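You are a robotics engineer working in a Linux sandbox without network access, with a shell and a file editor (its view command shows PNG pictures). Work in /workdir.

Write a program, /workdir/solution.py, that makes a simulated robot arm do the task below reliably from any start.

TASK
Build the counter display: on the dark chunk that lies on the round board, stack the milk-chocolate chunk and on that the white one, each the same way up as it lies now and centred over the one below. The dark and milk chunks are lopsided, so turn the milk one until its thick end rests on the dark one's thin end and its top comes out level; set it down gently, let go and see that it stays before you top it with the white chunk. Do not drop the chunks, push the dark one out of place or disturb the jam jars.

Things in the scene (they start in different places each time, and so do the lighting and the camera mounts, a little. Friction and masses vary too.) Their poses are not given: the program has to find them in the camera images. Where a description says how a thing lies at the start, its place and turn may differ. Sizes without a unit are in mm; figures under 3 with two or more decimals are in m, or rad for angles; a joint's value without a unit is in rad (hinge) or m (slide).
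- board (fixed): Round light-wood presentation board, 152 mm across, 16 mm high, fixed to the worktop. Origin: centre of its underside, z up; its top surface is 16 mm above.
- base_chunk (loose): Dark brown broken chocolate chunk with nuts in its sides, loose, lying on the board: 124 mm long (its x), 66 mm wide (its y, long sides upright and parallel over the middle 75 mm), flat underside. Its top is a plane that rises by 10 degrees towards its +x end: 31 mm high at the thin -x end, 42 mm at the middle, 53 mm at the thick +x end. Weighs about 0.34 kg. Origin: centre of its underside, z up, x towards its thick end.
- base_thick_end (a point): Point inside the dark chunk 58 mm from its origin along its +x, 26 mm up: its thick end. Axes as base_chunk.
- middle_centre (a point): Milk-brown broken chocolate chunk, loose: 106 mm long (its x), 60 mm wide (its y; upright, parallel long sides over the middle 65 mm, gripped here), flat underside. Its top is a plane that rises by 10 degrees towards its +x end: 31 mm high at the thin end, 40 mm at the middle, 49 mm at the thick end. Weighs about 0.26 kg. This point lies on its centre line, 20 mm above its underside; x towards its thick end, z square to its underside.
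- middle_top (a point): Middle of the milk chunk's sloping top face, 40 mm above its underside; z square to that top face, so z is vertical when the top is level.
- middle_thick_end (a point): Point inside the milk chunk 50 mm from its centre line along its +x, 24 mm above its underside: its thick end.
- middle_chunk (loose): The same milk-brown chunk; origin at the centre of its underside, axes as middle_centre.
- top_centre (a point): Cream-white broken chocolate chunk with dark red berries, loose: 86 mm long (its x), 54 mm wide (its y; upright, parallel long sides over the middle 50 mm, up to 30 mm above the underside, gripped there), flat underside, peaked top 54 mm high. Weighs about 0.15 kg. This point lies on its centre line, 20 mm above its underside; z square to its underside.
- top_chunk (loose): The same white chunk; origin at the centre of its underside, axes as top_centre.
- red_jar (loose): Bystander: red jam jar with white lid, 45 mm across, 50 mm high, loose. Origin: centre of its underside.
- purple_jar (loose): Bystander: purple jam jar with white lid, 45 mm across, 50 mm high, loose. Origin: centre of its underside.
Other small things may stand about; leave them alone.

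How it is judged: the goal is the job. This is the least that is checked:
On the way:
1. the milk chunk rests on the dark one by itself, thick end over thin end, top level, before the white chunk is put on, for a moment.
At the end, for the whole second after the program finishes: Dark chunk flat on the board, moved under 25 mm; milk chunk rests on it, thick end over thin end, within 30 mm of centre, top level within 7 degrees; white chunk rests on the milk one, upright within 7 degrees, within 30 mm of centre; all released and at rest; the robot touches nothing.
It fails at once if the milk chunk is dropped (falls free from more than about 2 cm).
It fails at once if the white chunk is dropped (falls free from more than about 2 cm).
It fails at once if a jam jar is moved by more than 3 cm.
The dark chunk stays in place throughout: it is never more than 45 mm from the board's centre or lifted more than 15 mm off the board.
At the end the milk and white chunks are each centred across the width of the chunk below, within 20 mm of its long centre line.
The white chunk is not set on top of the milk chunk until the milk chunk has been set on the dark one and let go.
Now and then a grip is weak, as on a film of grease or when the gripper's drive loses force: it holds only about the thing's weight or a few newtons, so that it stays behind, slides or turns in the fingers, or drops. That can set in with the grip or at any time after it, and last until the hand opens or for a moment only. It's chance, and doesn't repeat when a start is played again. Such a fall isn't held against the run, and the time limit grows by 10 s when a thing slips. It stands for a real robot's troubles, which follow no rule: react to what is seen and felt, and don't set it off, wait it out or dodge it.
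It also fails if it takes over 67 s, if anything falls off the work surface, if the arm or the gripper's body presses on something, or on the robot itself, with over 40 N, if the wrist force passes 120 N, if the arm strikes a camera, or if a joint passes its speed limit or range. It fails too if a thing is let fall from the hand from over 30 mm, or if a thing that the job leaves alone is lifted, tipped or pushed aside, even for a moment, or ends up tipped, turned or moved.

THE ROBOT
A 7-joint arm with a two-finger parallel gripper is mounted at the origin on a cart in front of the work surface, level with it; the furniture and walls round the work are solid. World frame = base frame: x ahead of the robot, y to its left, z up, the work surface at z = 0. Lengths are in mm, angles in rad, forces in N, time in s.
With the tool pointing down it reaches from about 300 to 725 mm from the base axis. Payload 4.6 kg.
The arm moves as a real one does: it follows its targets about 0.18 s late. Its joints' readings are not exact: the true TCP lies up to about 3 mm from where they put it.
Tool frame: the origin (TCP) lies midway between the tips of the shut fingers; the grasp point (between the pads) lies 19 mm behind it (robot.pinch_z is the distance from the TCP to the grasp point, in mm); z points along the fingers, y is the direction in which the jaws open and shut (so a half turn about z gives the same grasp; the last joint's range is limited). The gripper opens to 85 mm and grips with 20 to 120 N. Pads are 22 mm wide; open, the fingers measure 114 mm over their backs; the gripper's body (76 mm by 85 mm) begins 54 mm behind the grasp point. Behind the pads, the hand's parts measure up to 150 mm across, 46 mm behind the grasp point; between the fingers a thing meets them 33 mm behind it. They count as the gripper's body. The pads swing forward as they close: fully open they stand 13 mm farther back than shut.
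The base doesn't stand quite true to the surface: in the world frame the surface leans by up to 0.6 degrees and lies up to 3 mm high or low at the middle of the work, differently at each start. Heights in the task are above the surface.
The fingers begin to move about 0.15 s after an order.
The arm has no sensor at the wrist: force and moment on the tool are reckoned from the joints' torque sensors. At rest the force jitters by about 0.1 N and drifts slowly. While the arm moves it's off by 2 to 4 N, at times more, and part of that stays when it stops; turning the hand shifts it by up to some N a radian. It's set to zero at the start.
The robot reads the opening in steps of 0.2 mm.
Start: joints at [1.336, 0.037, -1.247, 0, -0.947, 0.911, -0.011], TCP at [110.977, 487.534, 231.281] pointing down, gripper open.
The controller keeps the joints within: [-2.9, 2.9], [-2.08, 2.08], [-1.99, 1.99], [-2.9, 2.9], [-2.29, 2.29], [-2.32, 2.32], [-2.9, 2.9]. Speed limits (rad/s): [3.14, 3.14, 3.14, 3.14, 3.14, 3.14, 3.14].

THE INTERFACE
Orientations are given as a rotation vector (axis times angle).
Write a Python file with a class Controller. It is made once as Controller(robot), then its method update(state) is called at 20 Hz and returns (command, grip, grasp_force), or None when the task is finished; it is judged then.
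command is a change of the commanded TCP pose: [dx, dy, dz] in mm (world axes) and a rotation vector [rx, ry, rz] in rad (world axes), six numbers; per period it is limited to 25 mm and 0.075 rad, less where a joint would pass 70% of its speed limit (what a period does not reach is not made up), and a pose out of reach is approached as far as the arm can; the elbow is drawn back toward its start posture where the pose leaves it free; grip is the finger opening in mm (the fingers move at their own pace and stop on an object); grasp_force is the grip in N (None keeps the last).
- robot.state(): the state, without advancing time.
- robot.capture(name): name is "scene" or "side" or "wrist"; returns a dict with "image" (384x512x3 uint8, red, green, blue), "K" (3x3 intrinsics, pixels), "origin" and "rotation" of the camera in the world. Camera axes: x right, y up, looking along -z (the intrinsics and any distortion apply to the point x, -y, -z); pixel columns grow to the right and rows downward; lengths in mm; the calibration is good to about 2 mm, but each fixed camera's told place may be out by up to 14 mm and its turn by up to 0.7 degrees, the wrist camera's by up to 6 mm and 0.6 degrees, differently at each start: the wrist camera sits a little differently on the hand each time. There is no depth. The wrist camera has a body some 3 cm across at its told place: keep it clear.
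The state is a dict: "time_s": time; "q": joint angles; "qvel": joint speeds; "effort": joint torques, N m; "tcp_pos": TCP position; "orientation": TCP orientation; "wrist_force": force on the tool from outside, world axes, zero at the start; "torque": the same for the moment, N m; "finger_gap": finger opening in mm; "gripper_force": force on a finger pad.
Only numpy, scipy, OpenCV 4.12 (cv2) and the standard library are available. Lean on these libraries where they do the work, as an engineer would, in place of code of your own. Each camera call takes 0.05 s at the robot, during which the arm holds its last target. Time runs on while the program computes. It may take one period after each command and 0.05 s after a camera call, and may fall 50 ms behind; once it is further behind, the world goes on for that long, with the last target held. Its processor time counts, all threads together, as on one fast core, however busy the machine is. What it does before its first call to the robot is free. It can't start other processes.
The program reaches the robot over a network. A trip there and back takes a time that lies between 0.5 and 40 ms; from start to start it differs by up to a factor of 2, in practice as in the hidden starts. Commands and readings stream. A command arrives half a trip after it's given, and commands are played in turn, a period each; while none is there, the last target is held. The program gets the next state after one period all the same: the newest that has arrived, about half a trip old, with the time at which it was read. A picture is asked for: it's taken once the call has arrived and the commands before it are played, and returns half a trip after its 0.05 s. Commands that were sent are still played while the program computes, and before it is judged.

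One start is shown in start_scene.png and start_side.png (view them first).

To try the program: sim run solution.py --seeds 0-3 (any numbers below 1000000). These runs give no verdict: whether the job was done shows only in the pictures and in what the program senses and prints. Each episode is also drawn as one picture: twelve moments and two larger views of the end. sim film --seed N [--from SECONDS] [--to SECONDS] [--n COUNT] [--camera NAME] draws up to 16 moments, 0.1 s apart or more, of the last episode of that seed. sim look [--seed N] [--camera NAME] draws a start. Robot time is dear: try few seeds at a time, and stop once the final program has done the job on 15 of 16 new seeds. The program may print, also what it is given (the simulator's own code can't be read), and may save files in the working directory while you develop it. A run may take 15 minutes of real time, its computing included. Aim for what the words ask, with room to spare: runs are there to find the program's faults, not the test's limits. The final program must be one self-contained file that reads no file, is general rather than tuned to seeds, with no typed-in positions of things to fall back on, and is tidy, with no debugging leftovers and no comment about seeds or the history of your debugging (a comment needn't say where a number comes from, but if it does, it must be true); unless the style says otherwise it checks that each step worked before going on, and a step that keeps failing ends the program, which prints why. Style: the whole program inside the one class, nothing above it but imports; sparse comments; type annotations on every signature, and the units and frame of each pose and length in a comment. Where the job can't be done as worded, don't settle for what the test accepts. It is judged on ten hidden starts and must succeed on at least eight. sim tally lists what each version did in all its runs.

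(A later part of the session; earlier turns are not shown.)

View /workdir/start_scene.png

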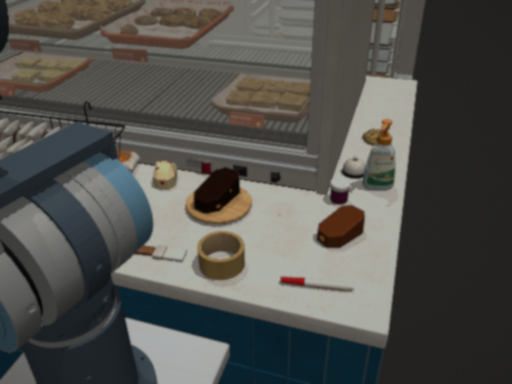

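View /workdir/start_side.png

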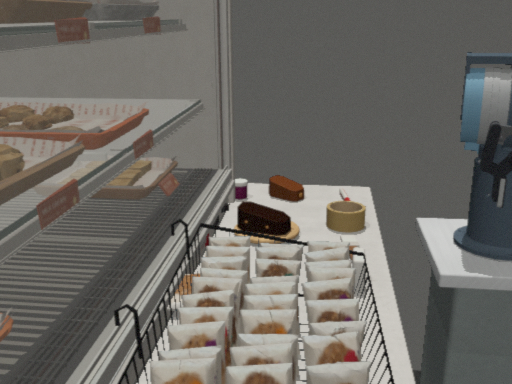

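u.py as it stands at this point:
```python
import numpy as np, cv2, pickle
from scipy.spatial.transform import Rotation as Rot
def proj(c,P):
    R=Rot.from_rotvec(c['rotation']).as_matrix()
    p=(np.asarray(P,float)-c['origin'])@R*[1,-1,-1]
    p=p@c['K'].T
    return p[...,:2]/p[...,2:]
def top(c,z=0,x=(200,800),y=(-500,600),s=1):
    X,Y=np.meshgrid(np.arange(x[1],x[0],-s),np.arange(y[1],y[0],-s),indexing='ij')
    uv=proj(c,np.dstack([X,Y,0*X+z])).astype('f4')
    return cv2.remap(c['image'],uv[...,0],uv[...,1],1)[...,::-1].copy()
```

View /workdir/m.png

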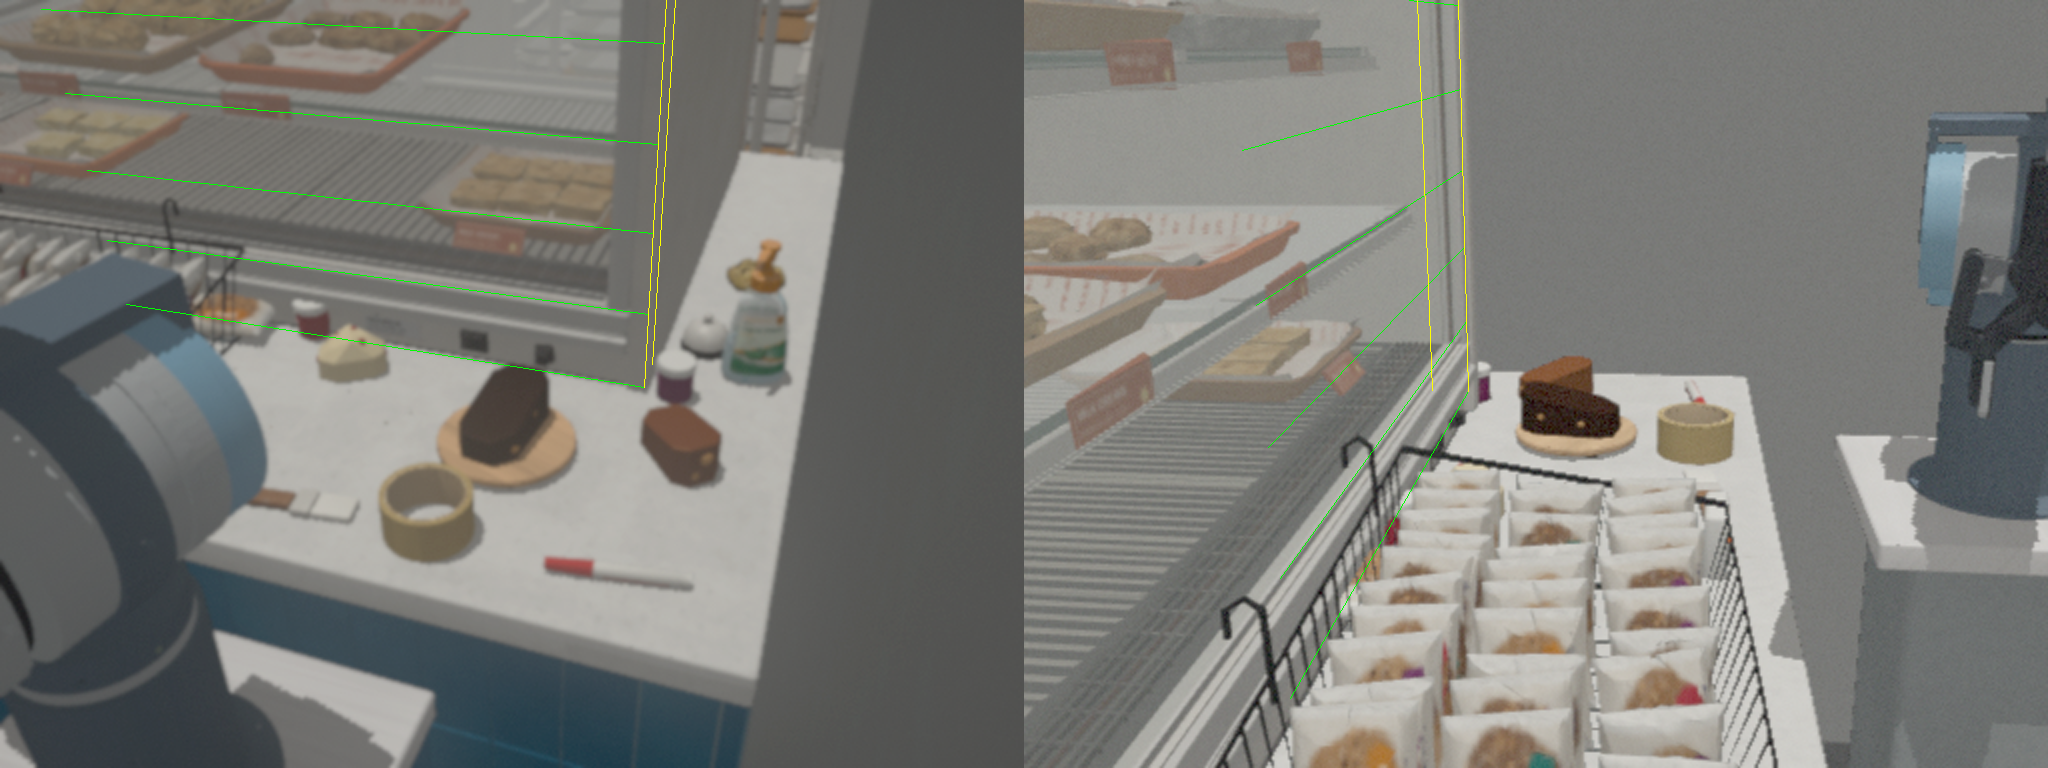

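```bash
cd /workdir; cat > p1.py <<'E'
import numpy as np, pickle, time
from scipy.spatial.transform import Rotation as Rot
class Controller:
    def __init__(s, robot):
        s.r=robot; s.st=robot.state(); s.p=s.st['tcp_pos'].copy(); s.R=Rot.from_rotvec(s.st['orientation'])
        s.g=85; s.log=[]; s.caps=[]; s.gen=s.run(); s.yaw=1.347
    def ori(s,yaw,tilt=0,roll=0):
        return Rot.from_euler('z',yaw)*Rot.from_euler('x',np.pi)*Rot.from_euler('y',tilt)*Rot.from_euler('x',roll)
    def move(s,p,yaw,tilt=0,roll=0):
        p=np.array(p,float); p0=s.p.copy(); a0=np.array(getattr(s,'a',[s.yaw,0,0])); a1=np.array([np.radians(yaw),np.radians(tilt),np.radians(roll)]); s.a=a1
        n=int(max(np.linalg.norm(p-p0)/14,np.linalg.norm(a1-a0)/.045,6))+1
        for i in range(1,n+1):
            t=i/n; t=t*t*(3-2*t); pn=p0+(p-p0)*t; Rn=s.ori(*(a0+(a1-a0)*t))
            c=np.r_[pn-s.p,(Rn*s.R.inv()).as_rotvec()]; s.p=pn; s.R=Rn; yield c
        for i in range(9): yield np.zeros(6)
        print(p,(s.st['tcp_pos']-p).round(2),(Rot.from_rotvec(s.st['orientation'])*s.R.inv()).magnitude().round(4),s.st['q'].round(2),s.st['wrist_force'].round(1))
        s.caps.append((s.st,s.r.capture('wrist')))
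    def run(s):
        s.fix=[s.r.capture(n) for n in ('scene','side')]
        yield from s.move([350,250,260],30,0)
        yield from s.move([400,100,220],0,25)
        yield from s.move([400,-60,220],0,25)
        yield from s.move([400,-200,220],0,25)
        s.fix+=[s.r.capture(n) for n in ('scene','side')]
        yield from s.move([480,-230,160],90,0)
        yield from s.move([480,-80,160],90,0)
        yield from s.move([480,100,160],90,0)
        yield from s.move([480,100,160],150,0)
        yield from s.move([480,-60,160],140,0)
        yield from s.move([480,-230,160],120,0)
        yield from s.move([450,-220,160],0,15)
        yield from s.move([450,-60,160],0,15)
        yield from s.move([450,120,160],0,15)
        yield from s.move([480,140,160],-90,0)
        yield from s.move([480,-50,160],-90,0)
        yield from s.move([480,-200,160],-100,0)
        yield from s.move([480,-200,160],-170,0)
        s.g=0
        for i in range(25): yield np.zeros(6)
        s.caps.append((s.st,s.r.capture('wrist')))
        pickle.dump((s.fix,s.caps,s.log),open('/workdir/d/p1_%d.pkl'%abs(s.fix[0]['origin'][0]*100),'wb'))
    def update(s,st):
        s.st=st; s.log.append(st)
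        c=next(s.gen,None)
        return None if c is None else (c,s.g,40)
E
sim run p1.py --seeds 0; ls d
```

```text
seed 0: stopped at 1.87 s: the program stopped with an error, or used up its computing time (1.87 s)
  peaks (forces smoothed over 0.04 s; joint_speed as a share of its limit): {'wrist_N': 0.96, 'joint_speed': 0.28}
  printed:
    Traceback (most recent call last):
      File "/workdir/p1.py", line 44, in update
        c=next(s.gen,None)
      File "/workdir/p1.py", line 20, in run
        yield from s.move([350,250,260],30,0)
      File "/workdir/p1.py", line 16, in move
        print(p,(s.st['tcp_pos']-p).round(2),(Rot.from_rotvec(s.st['orientation'])*s.R.inv()).magnitude().round(4),s.st['q'].round(2),s.st['wrist_force'].round(1))
                                             ^^^^^^^^^^^^^^^^^^^^^^^^^^^^^^^^^^^^^^^^^^^^^^^^^^^^^^^^^^^^^^^^^^
    AttributeError: 'float' object has no attribute 'round'
seed 0 drawn, picture: /workdir/pics/film_2_0.png
1 run
p0.pkl
```

```bash
cd /workdir; sed -i 's/.magnitude().round(4)/.magnitude()/' p1.py; sim run p1.py --seeds 0; ls d; python3 -c "
from u import *
import glob
f,c,l=pickle.load(open(glob.glob('d/p1_*')[0],'rb'))
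I=[x[1]['image'][...,::-1] for x in c]+[f[2]['image'][...,::-1],f[3]['image'][...,::-1]]
cv2.imwrite('m.png',np.vstack([np.hstack(I[i:i+4]) for i in range(0,20,4)]))"
```

View /workdir/m.png

```text
seed 0: stopped at 6.71 s: the arm or the gripper's body pressed on something with over 40 N (arm wrist1 on wall_x1_c0) (6.71 s)
  peaks (forces smoothed over 0.04 s; joint_speed as a share of its limit): {'wrist_N': 1.49, 'joint_speed': 0.59}
  printed:
    [350. 250. 260.] [-0.36  0.43  0.11] 0.0012407575058459653 [ 0.61 -0.17 -1.36 -0.   -1.06  0.89  0.08] [ 2.9  0.  -1.4]
    [400. 100. 220.] [0.06 0.72 0.41] 0.0011990246254583684 [ 0.46 -0.78 -1.94 -0.19 -1.21  0.37  0.42] [ 4.5 -3.4  1.9]
    [400. -60. 220.] [-0.2   0.62 -0.21] 0.0005339729976655617 [-0.33 -0.81 -1.94  0.14 -1.27  0.33 -0.3 ] [ 3.7 -2.2  0.9]
    [ 400. -200.  220.] [0.03 0.83 0.17] 0.0005277370591035266 [-0.83 -0.59 -1.83  0.32 -1.17  0.43 -0.77] [ 3.  -3.5  2.1]
seed 0 drawn, picture: /workdir/pics/film_3_0.png
1 run
p0.pkl
Traceback (most recent call last):
  File "<string>", line 4, in <module>
    f,c,l=pickle.load(open(glob.glob('d/p1_*')[0],'rb'))
                           ~~~~~~~~~~~~~~~~~~~^^^
IndexError: list index out of range
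```

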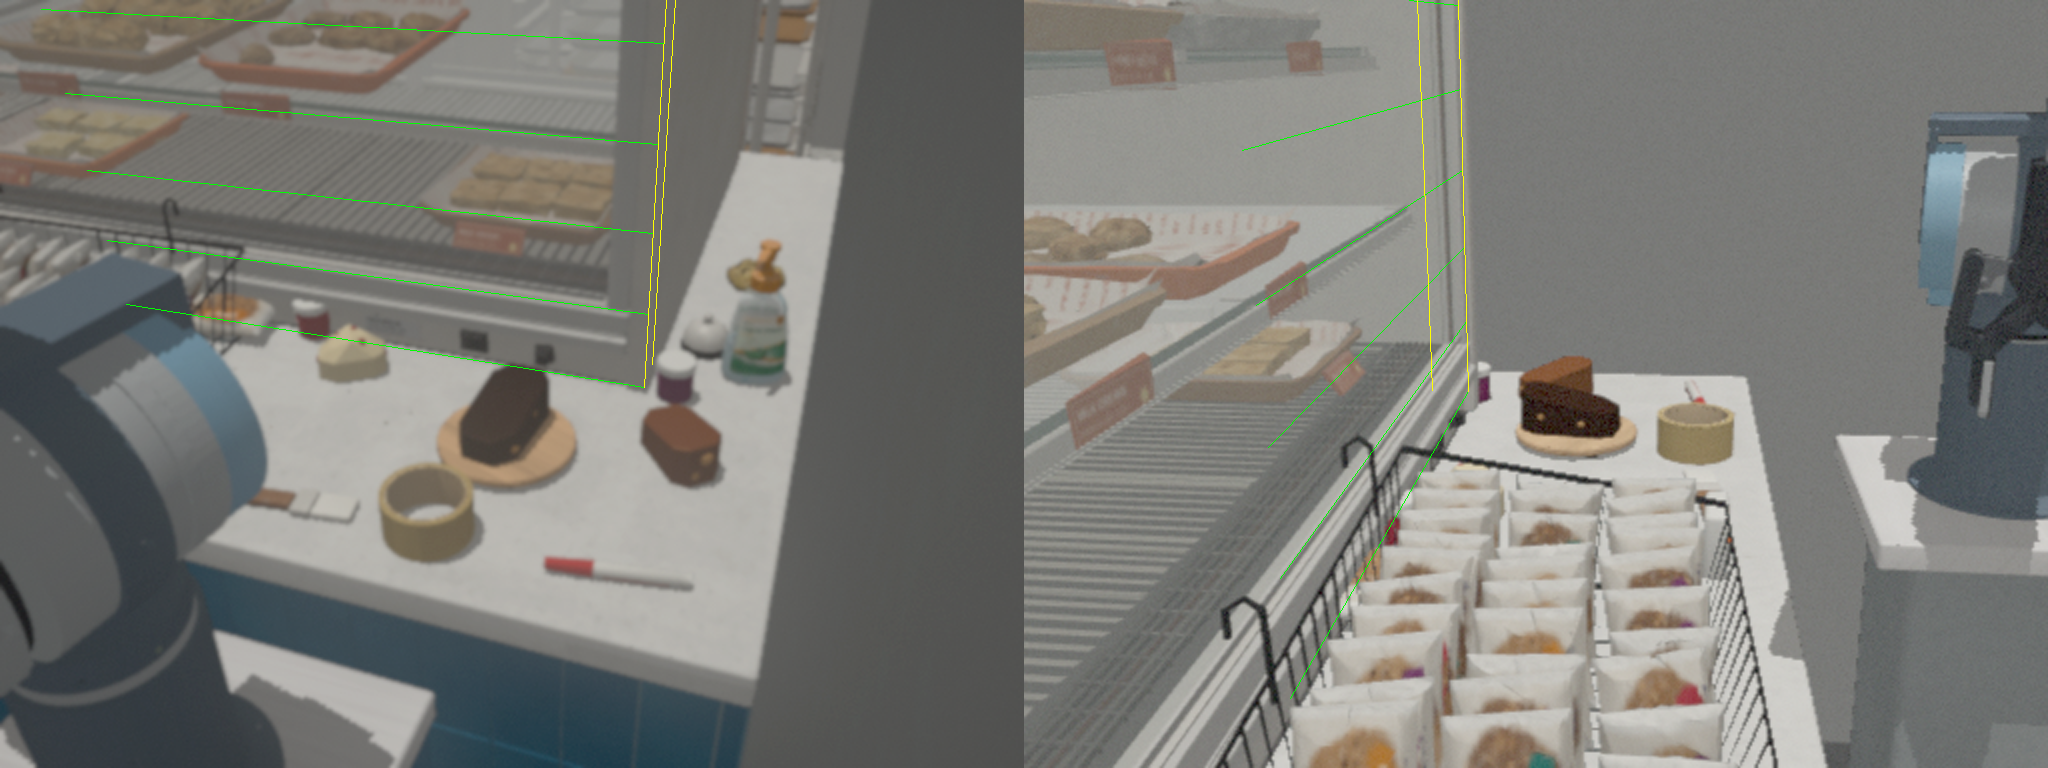

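View /workdir/pics/film_3_0.png

```bash
cd /workdir; sim film --seed 0 --from 5 --to 6.8 --n 6 --camera side;  sim film --seed 0 --from 5 --to 6.8 --n 6 --camera scene; sim film --seed 0 --camera foo
```

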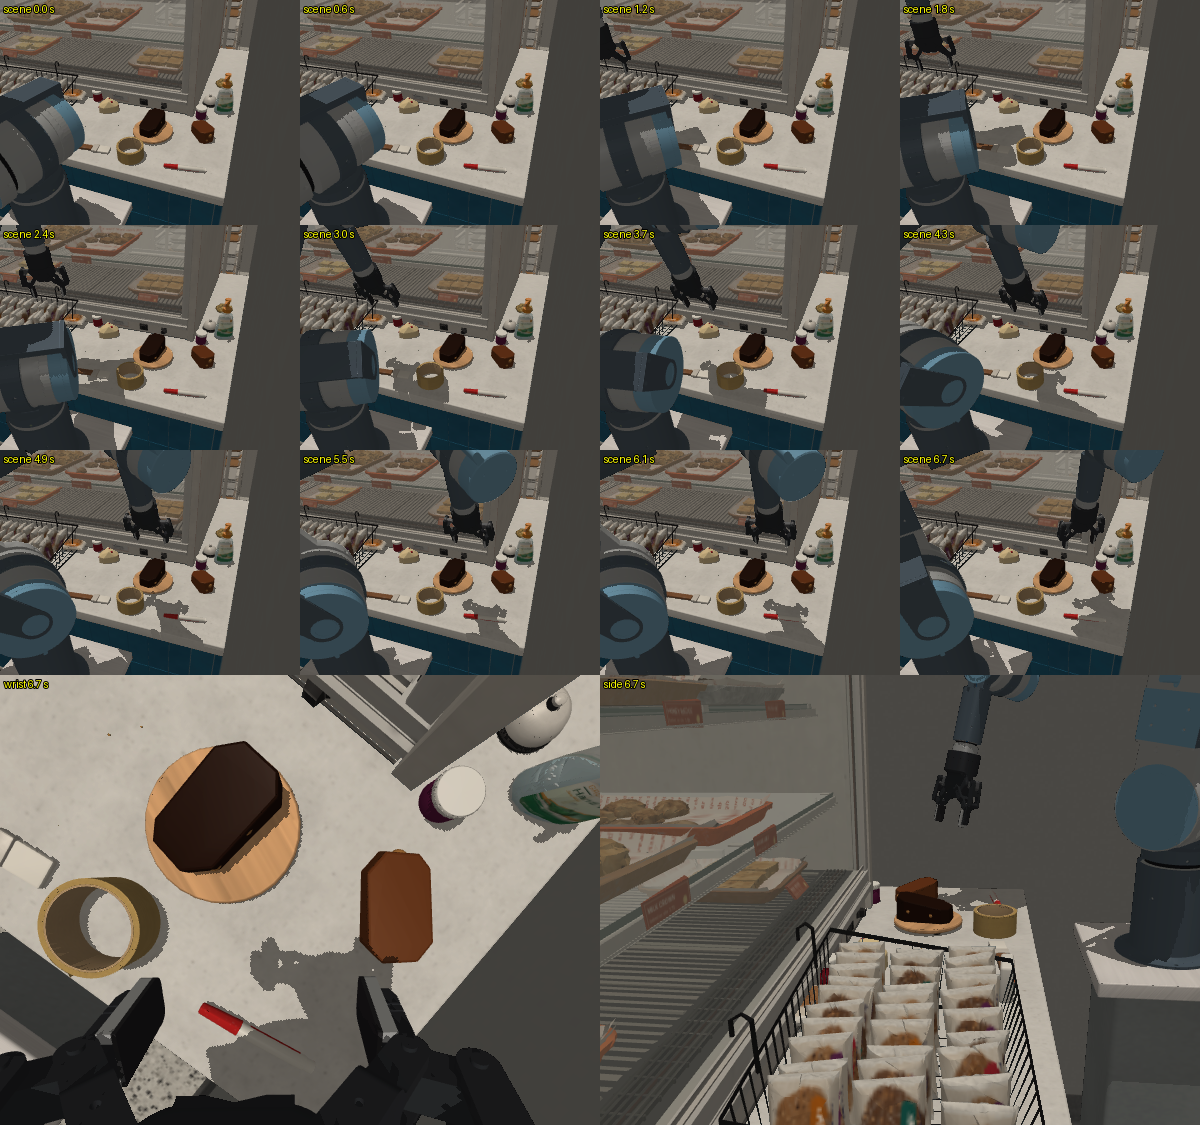

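```text
picture: /workdir/pics/part_0_0.png
picture: /workdir/pics/part_1_0.png
refused: cameras: scene, side, wrist
```

```bash
cd /workdir; python3 - <<'E'
s=open('p1.py').read()
a=s.index("    def run(s)"); b=s.index("    def update")
s=s[:a]+'''    def run(s):
        s.fix=[s.r.capture(n) for n in ('scene','side')]
        for a in [([350,250,260],30,0),([400,100,200],0,20),([400,-40,200],0,20),([480,-130,160],40,0),([480,-130,160],100,0),([480,-130,160],140,0),
          ([480,0,160],140,0),([480,120,160],150,0),([480,120,160],90,0),([480,-20,170],80,0),([470,-60,140],0,15),([470,120,140],10,15),([480,140,160],-90,0),([480,-20,160],-90,0),([480,-130,160],-80,0),([480,-130,160],-160,0),
          ([450,-60,140],-90,20),([450,0,140],-90,-15,10),([450,50,100],0,0,-15),([450,50,100],0,0,0)]:
            yield from s.move(*a)
            s.fix+=[s.r.capture(n) for n in ('scene','side')]
        s.g=0
        for i in range(25): yield np.zeros(6)
        s.caps.append((s.st,s.r.capture('wrist')))
        pickle.dump((s.fix,s.caps,s.log),open('/workdir/d/p1.pkl','wb'))
'''+s[b:]
s=s.replace("s.caps.append((s.st,s.r.capture('wrist')))\n    def run","s.caps.append((s.st,s.r.capture('wrist')))\n        if len(s.caps)%4==0: pickle.dump((s.fix,s.caps,s.log),open('/workdir/d/p1.pkl','wb'))\n    def run")
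open('p1.py','w').write(s)
E
sim run p1.py --seeds 0; ls d; python3 -c "
from u import *
f,c,l=pickle.load(open('d/p1.pkl','rb'))
I=[x[1]['image'][...,::-1] for x in c];I+=[I[0]*0]*20
cv2.imwrite('m.png',np.vstack([np.hstack(I[i:i+4]) for i in range(1,21,4)]))"
```

View /workdir/m.png

```text
seed 0: ran (36.27 s)
  peaks (forces smoothed over 0.04 s; joint_speed as a share of its limit): {'wrist_N': 1.59, 'joint_speed': 0.45}
  printed:
    [350. 250. 260.] [-0.36  0.43  0.11] 0.0012407575058459653 [ 0.61 -0.17 -1.36 -0.   -1.06  0.89  0.08] [ 2.9  0.  -1.4]
    [400. 100. 200.] [0.05 0.93 0.53] 0.0017252461868247782 [ 0.39 -0.68 -1.9  -0.13 -1.16  0.43  0.36] [ 4.8 -3.1  1.6]
    [400. -40. 200.] [-0.06  0.37 -0.08] 0.0008637860599723239 [-0.19 -0.73 -1.92  0.07 -1.21  0.4  -0.18] [ 3.7 -3.3 -0.2]
    [ 480. -130.  160.] [-0.13  0.49  0.37] 0.0023490336938956488 [-0.28  0.03 -1.4   0.   -0.95  0.77 -0.97] [ 1.5  0.2 -0.9]
    [ 480. -130.  160.] [0.2  0.12 0.23] 0.0010598298412166731 [-0.28  0.03 -1.4   0.   -0.94  0.77 -2.02] [-1.7  1.8 -0.8]
    [ 480. -130.  160.] [0.05 0.08 0.18] 0.0016142375133018727 [-0.28  0.03 -1.4   0.   -0.94  0.78 -2.72] [-6.4 -1.5 -0. ]
    [480.   0. 160.] [ 0.09 -0.87  0.2 ] 0.0005321321974524496 [-0.01 -0.03 -1.45 -0.   -0.96  0.76 -2.46] [-5.6 -2.7 -0.1]
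    [480. 120. 160.] [-0.14 -0.42  0.06] 0.0015617900602340425 [ 0.23  0.02 -1.41  0.   -0.94  0.77 -2.38] [-5.1 -4.1 -0.9]
    [480. 120. 160.] [0.31 0.19 0.35] 0.0012502873073146758 [ 0.23  0.02 -1.41  0.   -0.94  0.77 -1.34] [-3.4 -1.  -0.8]
    [480. -20. 170.] [ 0.03  0.66 -0.08] 0.0009478274891958715 [-0.05 -0.03 -1.43 -0.   -0.96  0.77 -1.45] [-0.6  2.  -1. ]
    [470. -60. 140.] [0.12 0.23 0.35] 0.0008370825024239352 [-0.19 -0.38 -1.83  0.05 -1.    0.44 -0.19] [ 4.3 -4.4  2.1]
    [470. 120. 140.] [-0.13 -0.58 -0.01] 0.0008770006057999687 [ 0.26 -0.34 -1.8  -0.02 -0.98  0.44  0.09] [ 3.5 -5.7  1.5]
    [480. 140. 160.] [0.11 0.07 0.03] 0.001430323547710191 [ 0.27  0.03 -1.4  -0.   -0.92  0.78  1.84] [ -2.3 -10.5  -1. ]
    [480. -20. 160.] [0.19 1.01 0.33] 0.00028684703850802025 [-0.05 -0.03 -1.45 -0.   -0.95  0.76  1.52] [-0.8 -8.7 -1.2]
    [ 480. -130.  160.] [-0.23  0.73  0.02] 0.001335478808784052 [-0.27  0.02 -1.41 -0.   -0.93  0.78  1.12] [-0.7 -9.9 -1. ]
    [ 480. -130.  160.] [0.27 0.06 0.22] 0.0009597729968552644 [-0.28  0.03 -1.41 -0.   -0.93  0.78  2.52] [-6.9 -5.7  1. ]
    [450. -60. 140.] [0.06 0.11 0.17] 0.001399267280582765 [ 0.22 -0.08 -1.61 -0.34 -0.99  0.7   1.76] [ -1.8 -11.    2.1]
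    [450.   0. 140.] [-0.09 -0.3   0.06] 0.0031800499562468073 [-0.34 -0.3  -1.77  0.3  -1.03  0.56  1.27] [ -1.4 -10.2  -3.2]
    [450.  50. 100.] [0.08 0.16 0.17] 0.0010672836264599918 [ 0.36 -0.01 -1.6  -0.25 -0.95  0.69  0.35] [ 5.  -6.1  0.6]
    [450.  50. 100.] [ 0.02 -0.28  0.13] 0.003303249097311761 [ 0.1  -0.09 -1.64 -0.   -0.96  0.63  0.1 ] [ 3.9 -3.5  0.2]
seed 0 drawn, picture: /workdir/pics/film_4_0.png
1 run
p0.pkl
p1.pkl
```

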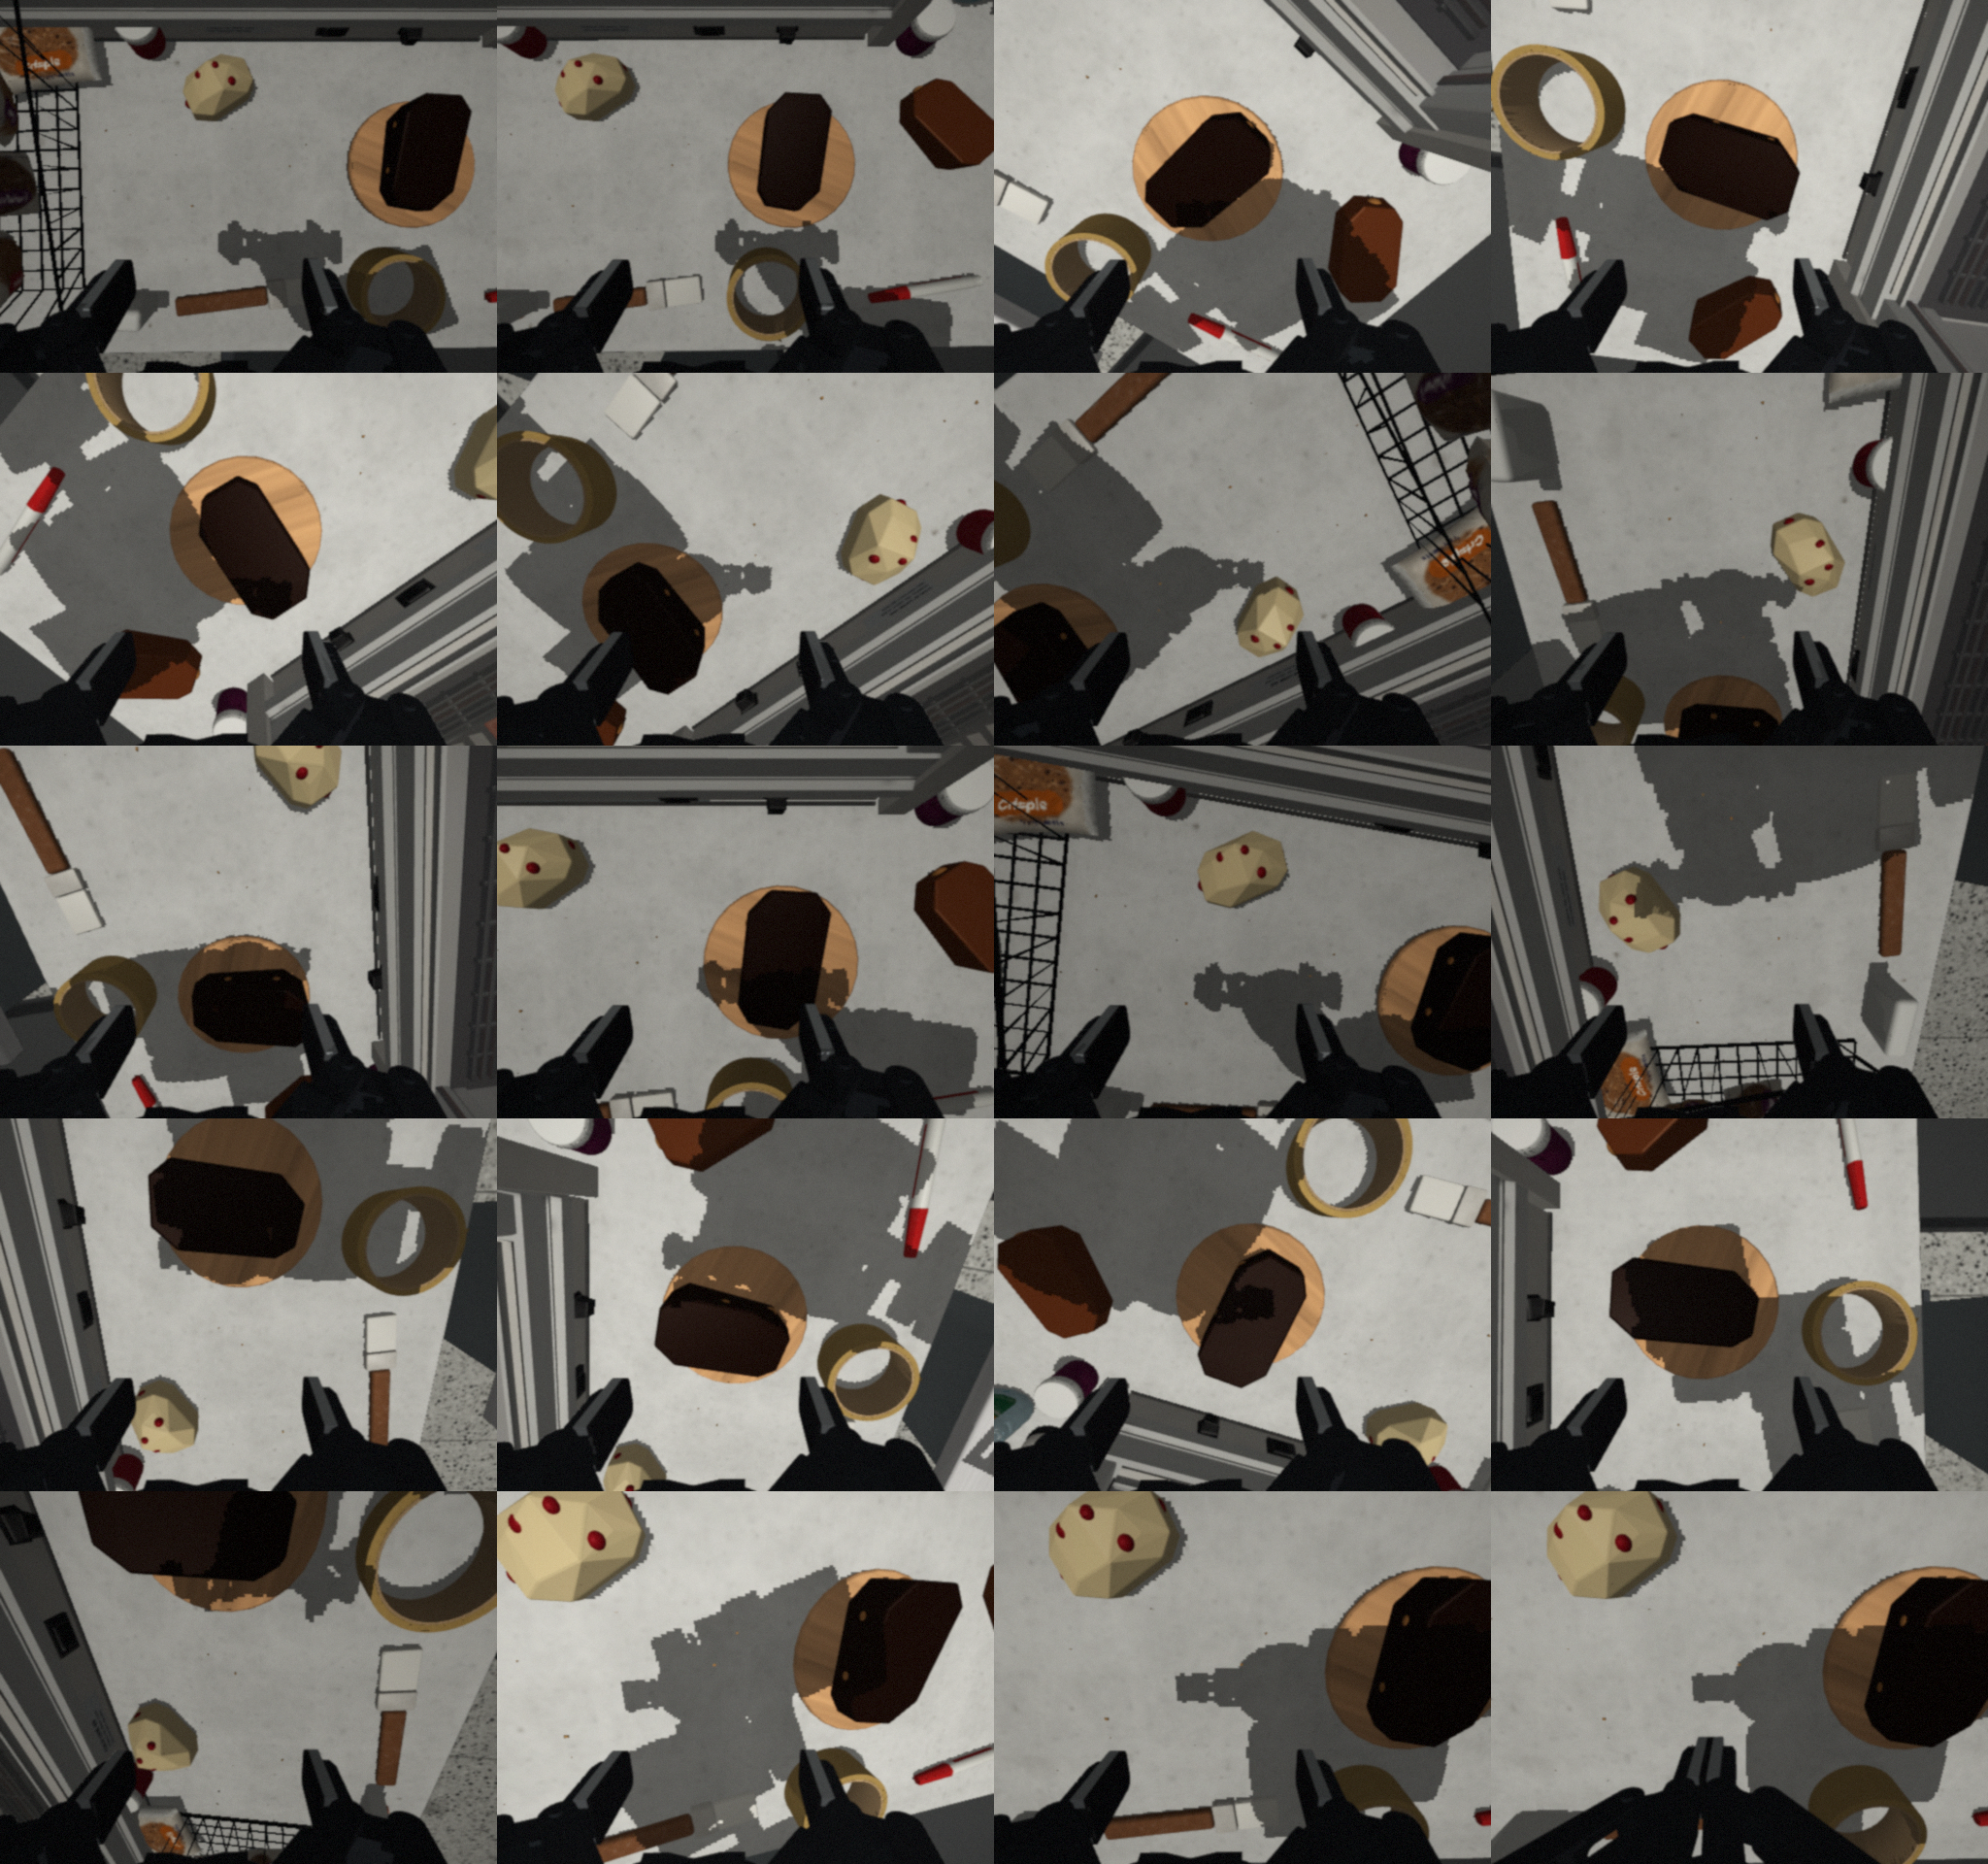

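```bash
cd /workdir; cat > fk.py <<'E'
from u import *
from scipy.optimize import least_squares
f,c,l=pickle.load(open('d/p1.pkl','rb'))
l=l[::3]
Q=np.array([s['q'] for s in l]);P=np.array([s['tcp_pos'] for s in l]);O=Rot.from_rotvec([s['orientation'] for s in l])
import itertools
def ori(ax,R0):
    R=Rot.identity(len(Q))
    for i in range(7): R=R*Rot.from_rotvec(Q[:,i:i+1]*ax[i])
    return R*R0
best=[]
rng=np.random.default_rng(0)
for t in range(12):
    x=np.r_[np.array([[0,0,1],[0,1,0],[0,-1,0],[0,0,1],[0,-1,0],[0,1,0],[0,0,1]]).ravel(),0,0,0]+rng.normal(size=24)*.5*(t>0)
    def res(x):
        ax=x[:21].reshape(7,3);n=np.linalg.norm(ax,axis=1)
        return np.r_[(ori(ax/n[:,None],Rot.from_rotvec(x[21:]))*O.inv()).as_rotvec().ravel(),n-1]
    r=least_squares(res,x,max_nfev=60);best.append((r.cost,r.x))
    if r.cost<1e-4:break
cost,x=min(best,key=lambda a:a[0]);print(cost,x[:21].reshape(7,3).round(3),x[21:].round(3))
ax=x[:21].reshape(7,3).round(0)
R=Rot.identity(len(Q));A=[np.tile(np.eye(3),(len(Q),1,1))]
for i in range(7): R=R*Rot.from_rotvec(Q[:,i:i+1]*ax[i]);A.append(R.as_matrix())
A=np.concatenate(A,2).reshape(-1,24)
s=np.linalg.lstsq(A,P.ravel(),rcond=1e-7)[0];print(s.reshape(8,3).round(1),np.abs(A@s-P.ravel()).max())
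E
python3 fk.py;  python3 -c "
from u import *
f,c,l=pickle.load(open('d/p1.pkl','rb'))
I=[f[i]['image'][...,::-1] for i in (8,9,20,21,36,37,40,41)]
cv2.imwrite('m.png',(255*(np.vstack([np.hstack(I[0::2]),np.hstack(I[1::2])])/255)**.6).astype('u1'))"
```

View /workdir/m.png

```text
5.807723010746424e-20 [[-0. -0.  1.]
 [-0.  1.  0.]
 [ 0. -1. -0.]
 [-0. -0.  1.]
 [ 0. -1. -0.]
 [ 0.  1.  0.]
 [-0. -0.  1.]] [ 0.     0.    -3.142]
[[  0.    0.  147.6]
 [ -0.    4.3 147.6]
 [  0.    4.3 277.3]
 [ -0.    4.3 197.9]
 [ -0.   -2.4 197.9]
 [ -0.   -2.4 139.3]
 [ -0.   -2.4 183.9]
 [  0.   -0.  183.9]] 8.526512829121202e-13
```

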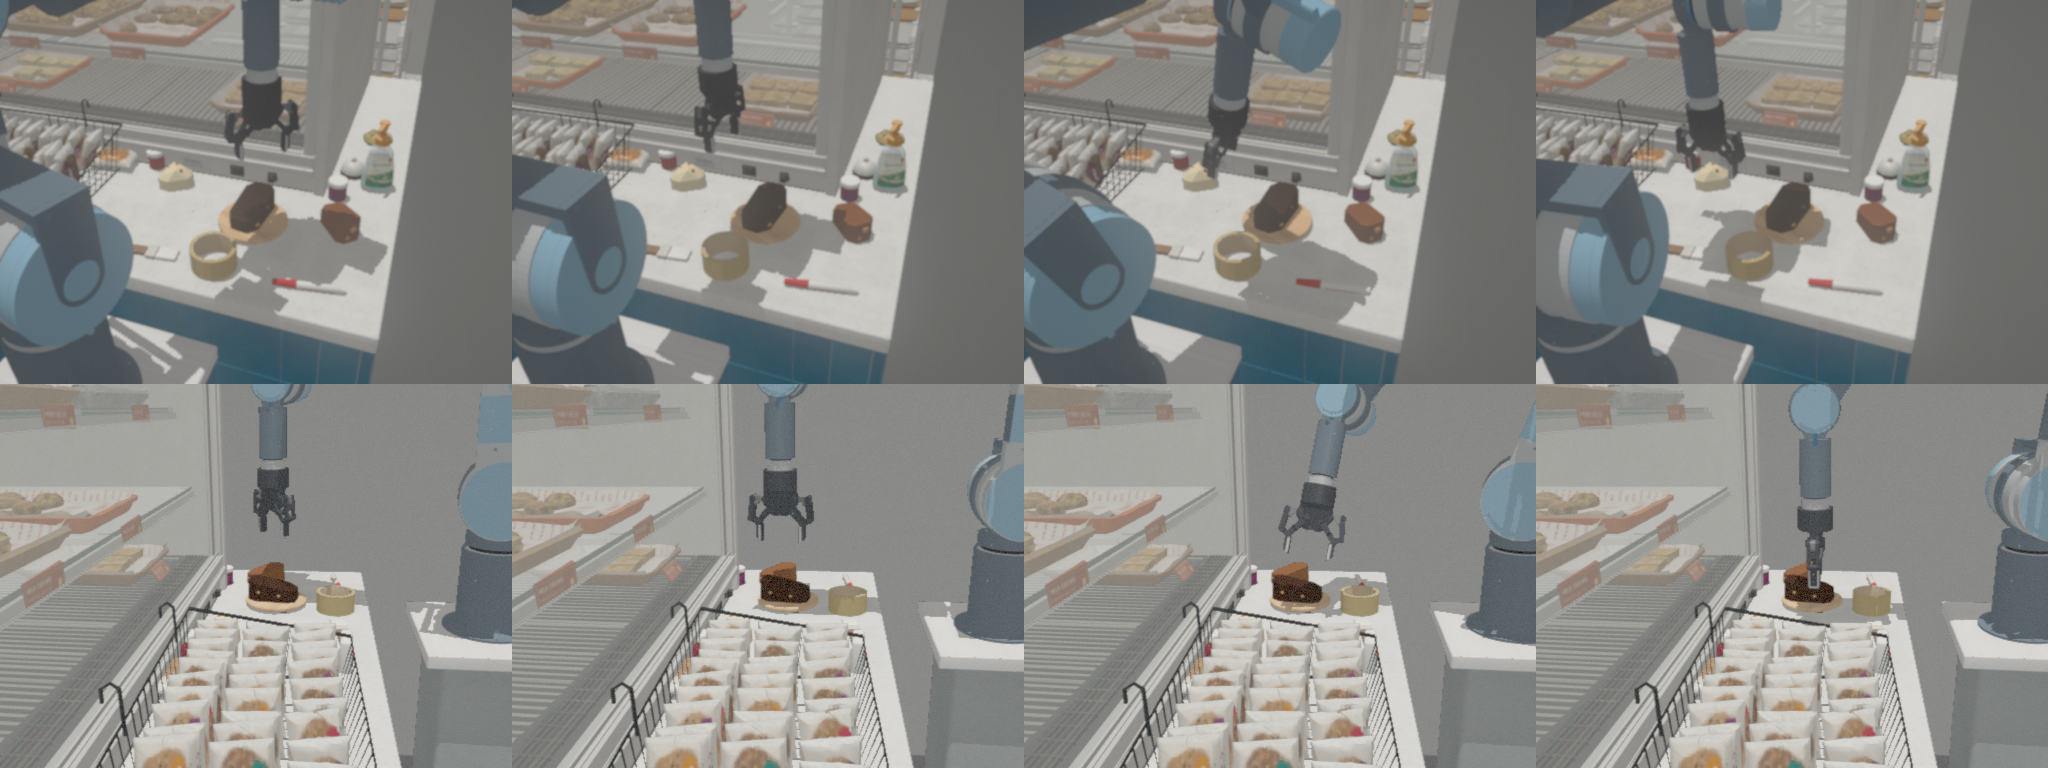

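```bash
cd /workdir; cat > kin.py <<'E'
from u import *
AX=np.array([[0,0,1],[0,1,0],[0,-1,0],[0,0,1],[0,-1,0],[0,1,0],[0,0,1.]])
L=np.array([[0,0,295.2],[0,0,0],[0,0,277.3],[0,12.9,0],[0,-7.2,395.8],[0,0,139.3],[0,0,0],[0,0,367.8]])
Q0=np.array([1.336, 0.037, -1.247, 0, -0.947, 0.911, -0.011])
def fk(q):
    R=np.eye(3);p=np.zeros(3);F=[]
    for i in range(7):
        p=p+R@L[i];R=R@Rot.from_rotvec(AX[i]*q[i]).as_matrix();F.append((p,R))
    p=p+R@L[7]
    J=np.array([np.r_[np.cross(r@a,p-o),r@a*300] for (o,r),a in zip(F,AX)]).T
    return p,R@np.diag([-1,-1,1]),F,J
if __name__=='__main__':
  f,c,l=pickle.load(open('d/p1.pkl','rb'))
  for st,_ in c:
    p,R,F,J=fk(st['q']);n=np.linalg.svd(J)[2][-1]
    print((p-st['tcp_pos']).round(1),n.round(2),(n@(st['q']-Q0)).round(3))
  I=[]
  for k in (17,19,11,2):
    p,R,F,J=fk(c[k][0]['q']);row=[]
    for j in (0,1):
      cam=f[2+2*k+j];im=cv2.resize((255*(cam['image'][:256,100:420,::-1]/255)**.6).astype('u1'),None,fx=2,fy=2)
      for idx,ys,col in ((4,(-150,-100,-50,0),(0,255,0)),(5,(-50,0,50),(0,0,255))):
        o,r=F[idx]
        for y in ys:
          a=np.linspace(0,6.3,30);pts=o+np.c_[50*np.cos(a),0*a+y,50*np.sin(a)]@r.T
          cv2.polylines(im,[((proj(cam,pts)-[100,0])*2).astype('i4')],0,col)
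      row.append(im)
    I.append(np.vstack(row))
  cv2.imwrite('m.png',np.hstack(I[:3]))
E
python3 kin.py; for s in $(seq 6 29); do sim look --seed $s >/dev/null; done; python3 -c "
import cv2,numpy as np
I=[cv2.imread(f'pics/look_{i}.png')[110:320,100:440] for i in range(8,32)]
cv2.imwrite('m2.png',np.vstack([np.hstack(I[i:i+6]) for i in range(0,24,6)]))"
```

View /workdir/m.png

View /workdir/m2.png

```text
[-0.1  0.  -0.2] [-0.   -0.25 -0.38  0.    0.69  0.56  0.  ] 0.001
[-0.   0.  -0.2] [-0.02 -0.31 -0.32  0.01  0.64  0.62 -0.01] 0.001
[-0.   0.1 -0.2] [-0.01  0.32  0.32  0.   -0.63 -0.63 -0.01] 0.051
[-0.   0.1 -0.2] [-0.    0.23  0.37  0.   -0.7  -0.56  0.  ] 0.021
[-0.   0.1 -0.2] [-0.    0.23  0.37  0.   -0.7  -0.56  0.  ] 0.011
[-0.   0.1 -0.2] [-0.    0.23  0.37  0.   -0.7  -0.56  0.  ] 0.008
[-0.1  0.1 -0.2] [ 0.    0.23  0.37 -0.   -0.7  -0.57 -0.  ] 0.007
[-0.1  0.  -0.2] [ 0.   -0.23 -0.37 -0.    0.7   0.56 -0.  ] -0.005
[-0.1  0.  -0.2] [ 0.   -0.23 -0.37 -0.    0.7   0.56 -0.  ] -0.003
[-0.1  0.1 -0.2] [-0.   -0.23 -0.37  0.    0.7   0.56  0.  ] -0.002
[-0.   0.1 -0.2] [-0.01  0.26  0.33  0.   -0.67 -0.6  -0.  ] 0.029
[-0.   0.  -0.2] [ 0.    0.26  0.33 -0.   -0.68 -0.6   0.  ] 0.015
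[-0.1  0.  -0.2] [-0.   -0.23 -0.37  0.    0.7   0.56  0.  ] 0.004
[-0.1  0.1 -0.2] [ 0.    0.23  0.37 -0.   -0.7  -0.57 -0.  ] -0.001
[-0.   0.1 -0.2] [ 0.    0.23  0.37 -0.   -0.7  -0.56 -0.  ] -0.002
[-0.   0.1 -0.2] [ 0.    0.23  0.37 -0.   -0.7  -0.56 -0.  ] -0.001
[-0.1  0.  -0.2] [ 0.04  0.25  0.35 -0.   -0.69 -0.58  0.  ] -0.039
[-0.   0.1 -0.2] [-0.04  0.26  0.33  0.   -0.68 -0.6  -0.02] 0.051
[-0.1  0.  -0.2] [-0.03 -0.24 -0.35 -0.    0.69  0.58 -0.  ] 0.027
[-0.1  0.1 -0.2] [-0.   -0.24 -0.35  0.    0.69  0.59 -0.  ] -0.006
[-0.1  0.1 -0.2] [-0.   -0.24 -0.35  0.    0.69  0.59 -0.  ] -0.004
```

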